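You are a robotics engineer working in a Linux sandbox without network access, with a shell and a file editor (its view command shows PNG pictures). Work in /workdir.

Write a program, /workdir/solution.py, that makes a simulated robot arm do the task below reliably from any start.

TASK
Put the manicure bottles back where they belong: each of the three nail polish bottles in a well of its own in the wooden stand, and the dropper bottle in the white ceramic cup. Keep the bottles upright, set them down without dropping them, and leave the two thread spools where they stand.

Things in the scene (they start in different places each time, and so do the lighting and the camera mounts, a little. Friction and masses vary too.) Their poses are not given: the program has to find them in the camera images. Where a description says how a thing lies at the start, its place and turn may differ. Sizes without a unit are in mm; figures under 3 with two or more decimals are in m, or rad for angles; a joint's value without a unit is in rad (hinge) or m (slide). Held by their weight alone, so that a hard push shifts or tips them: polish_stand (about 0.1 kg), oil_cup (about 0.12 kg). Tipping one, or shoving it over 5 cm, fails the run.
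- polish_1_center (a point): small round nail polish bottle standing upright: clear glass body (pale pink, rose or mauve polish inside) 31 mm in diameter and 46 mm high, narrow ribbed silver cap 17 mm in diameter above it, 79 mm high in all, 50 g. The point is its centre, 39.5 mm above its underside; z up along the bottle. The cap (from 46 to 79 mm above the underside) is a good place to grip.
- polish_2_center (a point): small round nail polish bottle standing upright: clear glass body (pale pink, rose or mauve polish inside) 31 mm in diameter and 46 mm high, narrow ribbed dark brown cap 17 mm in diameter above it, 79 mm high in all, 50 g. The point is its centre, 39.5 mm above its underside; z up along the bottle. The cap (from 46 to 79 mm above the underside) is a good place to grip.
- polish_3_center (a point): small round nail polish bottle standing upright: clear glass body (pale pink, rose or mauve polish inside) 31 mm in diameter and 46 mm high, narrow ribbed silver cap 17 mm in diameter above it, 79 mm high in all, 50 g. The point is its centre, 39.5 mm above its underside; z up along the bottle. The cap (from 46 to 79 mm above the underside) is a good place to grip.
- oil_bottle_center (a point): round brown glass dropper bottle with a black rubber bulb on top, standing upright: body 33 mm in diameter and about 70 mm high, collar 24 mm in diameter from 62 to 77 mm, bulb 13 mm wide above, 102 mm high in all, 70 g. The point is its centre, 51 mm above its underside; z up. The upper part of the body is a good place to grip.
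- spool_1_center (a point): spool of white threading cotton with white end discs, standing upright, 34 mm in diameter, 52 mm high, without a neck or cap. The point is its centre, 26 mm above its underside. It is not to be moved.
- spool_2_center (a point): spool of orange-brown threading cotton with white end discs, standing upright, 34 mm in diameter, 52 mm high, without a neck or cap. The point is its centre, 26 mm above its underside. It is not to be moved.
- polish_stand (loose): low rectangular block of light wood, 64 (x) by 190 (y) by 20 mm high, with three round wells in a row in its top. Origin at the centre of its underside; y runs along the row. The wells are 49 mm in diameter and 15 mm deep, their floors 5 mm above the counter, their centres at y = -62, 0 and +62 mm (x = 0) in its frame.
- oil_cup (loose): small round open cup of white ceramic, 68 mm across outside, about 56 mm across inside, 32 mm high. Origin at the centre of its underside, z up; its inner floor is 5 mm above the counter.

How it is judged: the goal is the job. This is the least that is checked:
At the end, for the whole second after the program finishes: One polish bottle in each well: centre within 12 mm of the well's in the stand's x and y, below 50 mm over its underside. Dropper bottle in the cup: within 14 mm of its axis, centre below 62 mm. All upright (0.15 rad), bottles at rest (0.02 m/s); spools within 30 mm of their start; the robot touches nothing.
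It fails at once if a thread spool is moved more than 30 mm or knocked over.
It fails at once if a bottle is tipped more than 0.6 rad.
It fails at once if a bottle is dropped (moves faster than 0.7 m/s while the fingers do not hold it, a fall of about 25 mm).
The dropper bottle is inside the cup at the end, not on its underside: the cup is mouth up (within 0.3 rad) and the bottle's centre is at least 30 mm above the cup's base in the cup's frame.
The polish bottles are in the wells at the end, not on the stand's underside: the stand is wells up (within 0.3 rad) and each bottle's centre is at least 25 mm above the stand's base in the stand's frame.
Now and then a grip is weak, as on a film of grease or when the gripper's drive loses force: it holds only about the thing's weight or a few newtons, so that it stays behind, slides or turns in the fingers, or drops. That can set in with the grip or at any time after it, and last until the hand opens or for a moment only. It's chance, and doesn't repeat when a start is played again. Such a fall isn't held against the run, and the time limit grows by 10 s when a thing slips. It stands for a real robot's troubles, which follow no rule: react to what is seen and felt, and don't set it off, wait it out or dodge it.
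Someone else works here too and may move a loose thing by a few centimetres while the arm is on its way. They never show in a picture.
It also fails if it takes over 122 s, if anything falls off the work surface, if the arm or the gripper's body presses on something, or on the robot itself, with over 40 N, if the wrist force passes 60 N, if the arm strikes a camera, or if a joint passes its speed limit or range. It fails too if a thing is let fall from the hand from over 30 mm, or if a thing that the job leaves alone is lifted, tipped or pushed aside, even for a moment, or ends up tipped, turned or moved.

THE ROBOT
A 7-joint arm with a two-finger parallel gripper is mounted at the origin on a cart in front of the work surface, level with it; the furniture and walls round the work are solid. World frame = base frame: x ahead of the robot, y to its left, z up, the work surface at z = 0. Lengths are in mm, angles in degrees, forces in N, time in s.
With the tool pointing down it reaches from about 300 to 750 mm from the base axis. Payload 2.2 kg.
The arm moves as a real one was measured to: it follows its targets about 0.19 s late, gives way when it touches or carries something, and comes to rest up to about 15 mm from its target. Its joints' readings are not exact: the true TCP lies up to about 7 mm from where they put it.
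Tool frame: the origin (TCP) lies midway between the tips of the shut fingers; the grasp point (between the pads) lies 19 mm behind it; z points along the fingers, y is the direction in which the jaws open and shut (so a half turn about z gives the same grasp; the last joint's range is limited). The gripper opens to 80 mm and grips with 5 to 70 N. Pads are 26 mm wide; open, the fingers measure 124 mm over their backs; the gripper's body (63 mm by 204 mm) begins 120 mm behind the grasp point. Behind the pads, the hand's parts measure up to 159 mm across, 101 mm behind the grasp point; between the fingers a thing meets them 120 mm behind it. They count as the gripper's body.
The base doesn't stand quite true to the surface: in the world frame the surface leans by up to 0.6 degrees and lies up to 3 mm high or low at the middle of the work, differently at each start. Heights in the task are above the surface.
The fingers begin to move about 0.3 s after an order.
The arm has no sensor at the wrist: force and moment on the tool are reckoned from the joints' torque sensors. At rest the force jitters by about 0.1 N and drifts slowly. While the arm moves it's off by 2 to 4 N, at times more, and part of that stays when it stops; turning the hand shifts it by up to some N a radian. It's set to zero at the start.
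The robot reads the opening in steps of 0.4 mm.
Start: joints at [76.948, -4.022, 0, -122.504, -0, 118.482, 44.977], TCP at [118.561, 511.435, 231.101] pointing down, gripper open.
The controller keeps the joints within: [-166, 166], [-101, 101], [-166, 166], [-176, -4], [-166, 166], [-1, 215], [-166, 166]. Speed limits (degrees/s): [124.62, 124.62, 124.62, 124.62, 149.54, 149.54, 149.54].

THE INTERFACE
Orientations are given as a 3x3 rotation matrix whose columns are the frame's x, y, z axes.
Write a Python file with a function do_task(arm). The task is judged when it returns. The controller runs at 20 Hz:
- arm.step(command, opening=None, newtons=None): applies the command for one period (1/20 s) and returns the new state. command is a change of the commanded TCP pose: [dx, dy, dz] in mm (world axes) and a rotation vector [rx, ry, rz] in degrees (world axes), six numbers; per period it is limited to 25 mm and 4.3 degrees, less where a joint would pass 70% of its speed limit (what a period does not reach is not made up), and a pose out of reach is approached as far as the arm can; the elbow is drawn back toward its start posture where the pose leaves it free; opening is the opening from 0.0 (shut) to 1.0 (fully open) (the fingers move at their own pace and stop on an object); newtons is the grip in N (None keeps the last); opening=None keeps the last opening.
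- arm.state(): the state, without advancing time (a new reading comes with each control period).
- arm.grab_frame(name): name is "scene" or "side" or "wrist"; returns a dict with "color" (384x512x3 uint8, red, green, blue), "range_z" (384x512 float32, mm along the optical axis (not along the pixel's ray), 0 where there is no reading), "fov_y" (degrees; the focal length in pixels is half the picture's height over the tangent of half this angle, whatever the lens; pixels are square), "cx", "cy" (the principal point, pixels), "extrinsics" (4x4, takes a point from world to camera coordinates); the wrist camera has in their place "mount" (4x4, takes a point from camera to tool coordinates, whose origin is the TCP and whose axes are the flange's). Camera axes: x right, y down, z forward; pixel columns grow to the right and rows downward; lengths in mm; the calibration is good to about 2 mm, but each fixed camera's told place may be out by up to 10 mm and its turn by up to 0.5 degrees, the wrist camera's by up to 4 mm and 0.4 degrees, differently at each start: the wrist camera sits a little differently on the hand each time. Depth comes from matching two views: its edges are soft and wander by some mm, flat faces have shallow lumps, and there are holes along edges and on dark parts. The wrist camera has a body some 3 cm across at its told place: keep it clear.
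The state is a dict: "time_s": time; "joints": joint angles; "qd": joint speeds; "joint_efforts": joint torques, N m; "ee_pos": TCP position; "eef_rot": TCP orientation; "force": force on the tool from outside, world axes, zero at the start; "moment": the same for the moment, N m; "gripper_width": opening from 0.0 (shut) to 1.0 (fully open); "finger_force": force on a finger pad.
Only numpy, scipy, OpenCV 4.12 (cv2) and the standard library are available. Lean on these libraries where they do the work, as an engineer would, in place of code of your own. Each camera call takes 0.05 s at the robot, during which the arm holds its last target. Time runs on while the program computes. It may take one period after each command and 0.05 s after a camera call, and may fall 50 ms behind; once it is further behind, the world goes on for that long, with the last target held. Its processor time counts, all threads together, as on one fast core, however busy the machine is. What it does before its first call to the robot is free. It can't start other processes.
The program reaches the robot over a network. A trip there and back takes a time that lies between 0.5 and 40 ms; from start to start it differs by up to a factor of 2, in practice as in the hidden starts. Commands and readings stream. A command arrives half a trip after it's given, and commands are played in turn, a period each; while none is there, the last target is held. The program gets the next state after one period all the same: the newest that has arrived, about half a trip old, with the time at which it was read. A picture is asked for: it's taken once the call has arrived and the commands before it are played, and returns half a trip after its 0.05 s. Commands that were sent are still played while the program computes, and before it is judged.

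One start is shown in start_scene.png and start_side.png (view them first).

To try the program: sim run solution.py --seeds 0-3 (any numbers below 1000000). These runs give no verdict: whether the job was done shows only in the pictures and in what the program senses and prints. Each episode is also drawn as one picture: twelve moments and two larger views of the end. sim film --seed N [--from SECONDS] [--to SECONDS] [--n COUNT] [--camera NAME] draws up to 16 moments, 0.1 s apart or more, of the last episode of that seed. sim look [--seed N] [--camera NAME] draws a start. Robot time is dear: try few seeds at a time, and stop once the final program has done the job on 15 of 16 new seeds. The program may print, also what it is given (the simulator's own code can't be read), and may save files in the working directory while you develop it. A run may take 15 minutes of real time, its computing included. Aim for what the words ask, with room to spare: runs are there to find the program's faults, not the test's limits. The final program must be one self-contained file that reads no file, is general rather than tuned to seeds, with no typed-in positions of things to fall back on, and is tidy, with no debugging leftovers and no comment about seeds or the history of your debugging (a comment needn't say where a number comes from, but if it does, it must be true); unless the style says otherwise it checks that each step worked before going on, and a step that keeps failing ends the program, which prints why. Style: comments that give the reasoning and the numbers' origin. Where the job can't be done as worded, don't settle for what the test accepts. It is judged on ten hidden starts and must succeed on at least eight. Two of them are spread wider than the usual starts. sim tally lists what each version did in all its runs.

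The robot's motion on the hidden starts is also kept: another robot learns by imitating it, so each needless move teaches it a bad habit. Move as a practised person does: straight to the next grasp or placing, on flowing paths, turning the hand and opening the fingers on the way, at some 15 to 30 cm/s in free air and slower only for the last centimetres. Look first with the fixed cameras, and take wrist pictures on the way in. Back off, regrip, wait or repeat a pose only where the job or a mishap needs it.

View /workdir/start_scene.png

View /workdir/start_side.png

```bash
cd /workdir; ls -la; sim --help; sim run --help; sim look --help; sim film --help; nproc; python3 -c "import scipy,numpy,cv2;print(scipy.__version__,numpy.__version__)"; python3 -c "import matplotlib"
```

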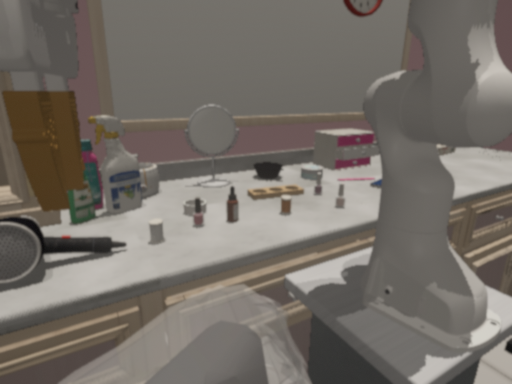

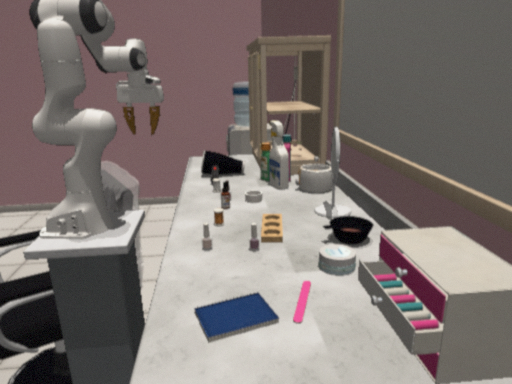

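```text
total 500
drwxr-xr-x  3 agent agent   4096 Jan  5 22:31 .
drwxr-xr-x 23 root  root    4096 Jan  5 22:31 ..
drwxr-xr-x  2 agent agent   4096 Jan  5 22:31 pics
-rw-r--r--  1 agent agent 195467 Jan  1  1970 start_scene.png
-rw-r--r--  1 agent agent 299923 Jan  1  1970 start_side.png
usage: sim [-h] {run,look,film,tally} ...

positional arguments:
  {run,look,film,tally}

options:
  -h, --help            show this help message and exit
usage: sim run [-h] [--seeds SEEDS] [--film] program

positional arguments:
  program

options:
  -h, --help     show this help message and exit
  --seeds SEEDS
  --film
usage: sim look [-h] [--seed SEED] [--camera CAMERA]

options:
  -h, --help       show this help message and exit
  --seed SEED
  --camera CAMERA
usage: sim film [-h] [--seed SEED] [--from START] [--to STOP] [--n N]
                [--camera CAMERA]

options:
  -h, --help       show this help message and exit
  --seed SEED
  --from START
  --to STOP
  --n N
  --camera CAMERA
4
1.16.1 2.3.5
Traceback (most recent call last):
  File "<string>", line 1, in <module>
    import matplotlib
ModuleNotFoundError: No module named 'matplotlib'
```

```bash
cd /workdir; mkdir -p data; cat > probe.py <<'E'
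import numpy as np, pickle, os
def do_task(arm):
    d={'state':arm.state()}
    for n in ['scene','side','wrist']:
        d[n]=[arm.grab_frame(n) for _ in range(3)]
    k=int(abs(d['scene'][0]['extrinsics'][0,3])*1000)
    print(k)
    pickle.dump(d,open(f'/workdir/data/p{k}.pkl','wb'))
E
time sim run probe.py --seeds 0-7; ls data pics
```

```text
seed 0: ran (2.07 s)
  peaks (forces smoothed over 0.04 s; joint_speed as a share of its limit): {'wrist_N': 0.04, 'joint_speed': 0.0}
  printed:
    252980
seed 1: ran (1.97 s)
  peaks (forces smoothed over 0.04 s; joint_speed as a share of its limit): {'wrist_N': 0.03, 'joint_speed': 0.0}
  printed:
    289428
seed 2: ran (1.95 s)
  peaks (forces smoothed over 0.04 s; joint_speed as a share of its limit): {'wrist_N': 0.04, 'joint_speed': 0.0}
  printed:
    254646
seed 3: ran (1.96 s)
  peaks (forces smoothed over 0.04 s; joint_speed as a share of its limit): {'wrist_N': 0.04, 'joint_speed': 0.0}
  printed:
    272910
seed 4: ran (1.99 s)
  peaks (forces smoothed over 0.04 s; joint_speed as a share of its limit): {'wrist_N': 0.05, 'joint_speed': 0.0}
  printed:
    276924
seed 5: ran (2.11 s)
  peaks (forces smoothed over 0.04 s; joint_speed as a share of its limit): {'wrist_N': 0.06, 'joint_speed': 0.0}
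  printed:
    293894
seed 6: ran (1.98 s)
  peaks (forces smoothed over 0.04 s; joint_speed as a share of its limit): {'wrist_N': 0.03, 'joint_speed': 0.0}
  printed:
    294838
seed 7: ran (2.0 s)
  peaks (forces smoothed over 0.04 s; joint_speed as a share of its limit): {'wrist_N': 0.03, 'joint_speed': 0.0}
  printed:
    260749
8 run
data:
p252980.pkl
p254646.pkl
p260749.pkl
p272910.pkl
p276924.pkl
p289428.pkl
p293894.pkl
p294838.pkl

pics:

real	0m14.978s
user	0m0.015s
sys	0m0.010s
```

```bash
cd /workdir; i=0; for k in 252980 289428 254646 272910 276924 293894 294838 260749; do mv data/p$k.pkl data/s$i.pkl; i=$((i+1)); done
cat > v.py <<'E'
import numpy as np, pickle, cv2
np.set_printoptions(precision=3,suppress=True)
d=pickle.load(open('data/s0.pkl','rb'))
print(d['state'])
rows=[]
for n in ['scene','side','wrist']:
    f=d[n][0]
    print(n,{k:v for k,v in f.items() if k not in('color','range_z')})
    if n!='wrist': print(np.linalg.inv(f['extrinsics']))
    z=f['range_z']; 
    dz=d[n][1]['range_z']-z; m=(z>0)&(d[n][1]['range_z']>0)&(z<1300);print('temporal',np.percentile(abs(dz[m]),[50,90,99]))
    c=cv2.applyColorMap(((z%400)/400*255).astype('uint8'),cv2.COLORMAP_TURBO); c[z==0]=0
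    rows.append(np.hstack([f['color'][...,::-1],c]))
cv2.imwrite('pics/a.png',cv2.resize(np.vstack(rows),None,fx=1.6,fy=1.6))
E
python3 v.py
```

View /workdir/pics/a.png

```text
{'time_s': 0.0, 'joints': array([  76.948,   -4.056,    0.001, -122.482,   -0.   ,  118.477,
         44.978]), 'qd': array([-0.035, -0.051, -0.044, -0.046,  0.001,  0.07 ,  0.007]), 'joint_efforts': array([ -0.08 , -27.682,  -0.095,  22.5  ,   0.557,   2.353,   0.032]), 'ee_pos': array([118.605, 511.626, 231.586]), 'eef_rot': array([[ 0.226,  0.974,  0.   ],
       [ 0.974, -0.226,  0.001],
       [ 0.001,  0.   , -1.   ]]), 'force': array([0., 0., 0.]), 'moment': array([-0.002, -0.001, -0.003]), 'finger_force': 0.0, 'gripper_width': 0.9983105590062112}
scene {'fov_y': 60.806330204198304, 'cx': 257.40389991685436, 'cy': 189.19671547624978, 'extrinsics': array([[ -0.531,  -0.847,  -0.033, 252.98 ],
       [ -0.219,   0.175,  -0.96 , 168.784],
       [  0.819,  -0.502,  -0.278, 579.133],
       [  0.   ,   0.   ,   0.   ,   1.   ]])}
[[  -0.531   -0.219    0.819 -302.941]
 [  -0.847    0.175   -0.502  475.565]
 [  -0.033   -0.96    -0.278  331.584]
 [   0.       0.       0.       1.   ]]
temporal [ 1.239  4.086 11.376]
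side {'fov_y': 52.50925164319841, 'cx': 247.4965922182211, 'cy': 197.24514027306935, 'extrinsics': array([[   0.996,   -0.083,   -0.026, -508.747],
       [  -0.048,   -0.286,   -0.957,   88.169],
       [   0.072,    0.955,   -0.289, 1294.319],
       [   0.   ,    0.   ,    0.   ,    1.   ]])}
[[    0.996    -0.048     0.072   417.466]
 [   -0.083    -0.286     0.955 -1252.646]
 [   -0.026    -0.957    -0.289   445.486]
 [    0.        0.        0.        1.   ]]
temporal [ 1.773  5.108 11.124]
wrist {'fov_y': 50.6694205492327, 'cx': 252.3963451032055, 'cy': 186.84575502799976, 'mount': array([[  -0.001,   -0.973,   -0.233,   69.014],
       [   1.   ,   -0.001,    0.   ,  -20.546],
       [  -0.001,   -0.233,    0.973, -184.516],
       [   0.   ,    0.   ,    0.   ,    1.   ]])}
temporal [ 0.975  3.913 12.949]
```

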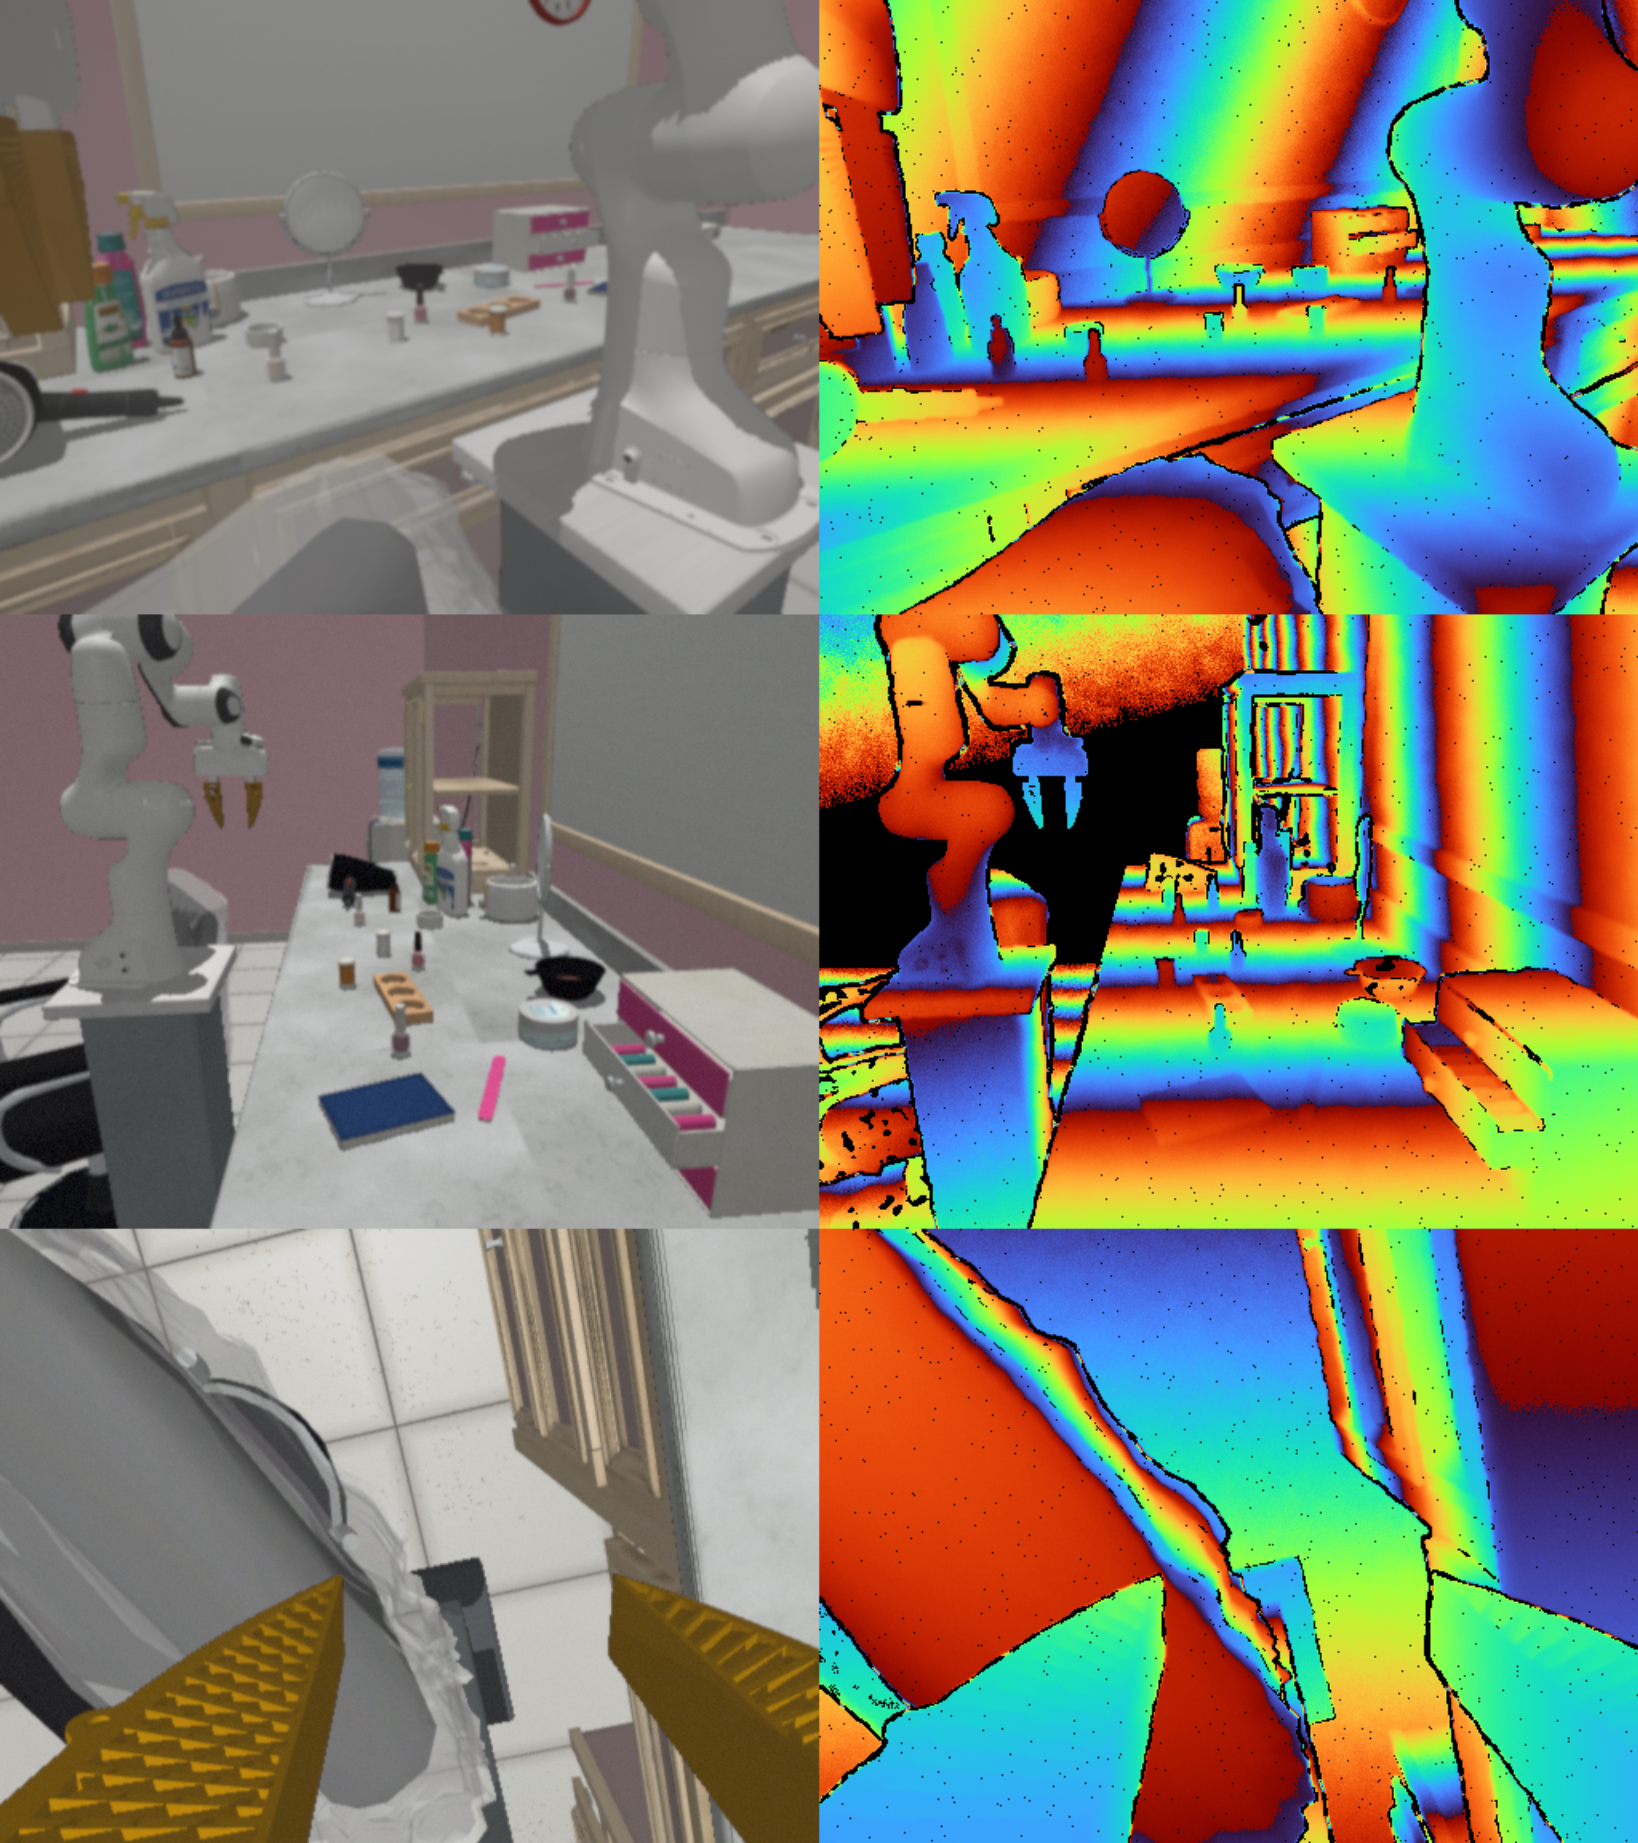

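```bash
cd /workdir; cat > v.py <<'E'
import numpy as np, pickle, cv2
np.set_printoptions(precision=4,suppress=True)
def cloud(f):
    z=f['range_z']; F=192/np.tan(np.radians(f['fov_y'])/2)
    v,u=np.mgrid[:384,:512]
    P=np.stack([(u-f['cx'])*z/F,(v-f['cy'])*z/F,z],-1)
    T=np.linalg.inv(f['extrinsics'])
    return (P@T[:3,:3].T+T[:3,3])[z>0], f['color'][z>0]
out=[]
for s in range(8):
    d=pickle.load(open(f'data/s{s}.pkl','rb'))
    row=[]
    for n in ['scene','side']:
        P,C=cloud(d[n][0])
        m=(P[:,0]>330)&(P[:,0]<750)&(abs(P[:,1])<450)&(abs(P[:,2])<25)
        Q=P[m]
        for t in [25,10,5,3,3]:
            A=np.c_[Q[:,0]-500,Q[:,1],np.ones(len(Q))]; k=np.linalg.lstsq(A,Q[:,2],rcond=None)[0]; r=Q[:,2]-A@k; Q=Q[abs(r)<t]
        print(s,n,k,r.std(),d[n][0]['fov_y'],np.linalg.inv(d[n][0]['extrinsics'])[:3,3])
        P[:,2]-=k[0]*(P[:,0]-500)+k[1]*P[:,1]+k[2]
        m=(P[:,0]>250)&(P[:,0]<900)&(abs(P[:,1])<650)&(P[:,2]>-10)&(P[:,2]<400)
        P=P[m];o=np.argsort(P[:,2]);P=P[o]
        im=np.zeros((434,867,3),'uint8')
        col=cv2.applyColorMap(np.clip(P[:,2]*2+10,0,255).astype('uint8')[:,None],cv2.COLORMAP_TURBO)[:,0]
        for p,c in zip(P,col): cv2.circle(im,(int((650-p[1])/1.5),int((900-p[0])/1.5)),1,c.tolist(),-1)
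        for x in range(300,900,100): cv2.putText(im,str(x),(0,int((900-x)/1.5)),0,.4,(255,255,255))
        for y in range(-600,700,100): cv2.putText(im,str(y),(int((650-y)/1.5)-10,430),0,.4,(255,255,255))
        row.append(im)
    out.append(np.hstack(row))
    print(d['wrist'][0]['mount'][:3].ravel(),d['wrist'][0]['fov_y'])
cv2.imwrite('pics/a.png',np.vstack(out[:4]));cv2.imwrite('pics/b.png',np.vstack(out[4:]))
ims=[]
for s in range(8):
    d=pickle.load(open(f'data/s{s}.pkl','rb'))
    ims.append(np.hstack([d['scene'][0]['color'][140:280,60:420],d['side'][0]['color'][150:290,160:360]]))
cv2.imwrite('pics/c.png',cv2.resize(np.vstack(ims)[...,::-1],None,fx=2,fy=2,interpolation=cv2.INTER_CUBIC))
E
python3 v.py
```

View /workdir/pics/a.png

View /workdir/pics/b.png

View /workdir/pics/c.png

```text
0 scene [-0.0051  0.0128 -0.4039] 1.0917972390174184 60.806330204198304 [-302.9405  475.5645  331.5836]
0 side [-0.0073  0.0091 -0.4412] 1.3647866225485932 52.50925164319841 [  417.4663 -1252.6464   445.4863]
[  -0.0009   -0.9726   -0.2327   69.0144    1.       -0.001     0.0005
  -20.5464   -0.0007   -0.2327    0.9726 -184.5159] 50.6694205492327
1 scene [-0.0079  0.0046 -6.3822] 1.085306892744233 60.806330204198304 [-282.3805  497.1348  331.2412]
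1 side [-0.0126 -0.0028 -5.5545] 1.3962334277524184 52.50925164319841 [  439.0131 -1245.3113   474.7168]
[  -0.0009   -0.9726   -0.2327   69.0148    1.       -0.001     0.0005
  -20.5495   -0.0007   -0.2327    0.9726 -184.5155] 50.6694205492327
2 scene [ 0.0029  0.0154 -8.9994] 1.1009098585052468 60.806330204198304 [-309.5278  478.0277  331.9978]
2 side [0.0089 0.011  1.8233] 1.3544858789099217 52.50925164319841 [  440.4529 -1251.3814   459.8111]
[  -0.0009   -0.9726   -0.2327   69.0138    1.       -0.001     0.0005
  -20.5538   -0.0007   -0.2327    0.9726 -184.5148] 50.6694205492327
3 scene [ 0.0125 -0.0003 -2.3599] 1.126346755734944 60.806330204198304 [-301.3646  491.9548  326.2161]
3 side [  0.0111  -0.0052 -14.2459] 1.373477153999644 52.50925164319841 [  412.3253 -1250.1617   459.6346]
[  -0.0009   -0.9726   -0.2327   69.0151    1.       -0.001     0.0005
  -20.5485   -0.0007   -0.2327    0.9726 -184.5157] 50.6694205492327
4 scene [-0.0114 -0.0019  3.9579] 1.2074357162757907 60.806330204198304 [-289.9407  503.1281  357.0878]
4 side [-0.0108  0.0024  1.7997] 1.3614201635635084 52.50925164319841 [  426.7283 -1244.8345   479.8963]
[  -0.0009   -0.9726   -0.2327   69.0148    1.       -0.001     0.0005
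  -20.5495   -0.0007   -0.2327    0.9726 -184.5155] 50.6694205492327
5 scene [-0.0033  0.0066 -0.9826] 1.130019442068633 60.806330204198304 [-294.1266  504.7791  329.3262]
5 side [-0.0002  0.0127  6.7743] 1.332395450123686 52.50925164319841 [  443.9227 -1260.0709   449.8469]
[  -0.0009   -0.9726   -0.2327   69.0138    1.       -0.001     0.0005
  -20.5517   -0.0007   -0.2327    0.9726 -184.515 ] 50.6694205492327
6 scene [-0.0027  0.0034  7.9942] 1.1541166190713552 60.806330204198304 [-281.7861  508.0244  359.9254]
6 side [-0.0002  0.0016  3.9868] 1.2966246192879418 52.50925164319841 [  422.0098 -1252.2857   478.0968]
[  -0.0009   -0.9726   -0.2327   69.0151    1.       -0.001     0.0005
  -20.5491   -0.0007   -0.2327    0.9726 -184.5156] 50.6694205492327
7 scene [ 0.0019  0.0113 -5.4573] 1.1451326629000098 60.806330204198304 [-319.5074  484.7601  321.9569]
7 side [0.0047 0.0067 1.9666] 1.3402944325827204 52.50925164319841 [  416.136  -1270.5265   437.0629]
[  -0.0009   -0.9726   -0.2327   69.0164    1.       -0.001     0.0005
  -20.5516   -0.0007   -0.2327    0.9726 -184.5155] 50.6694205492327
```

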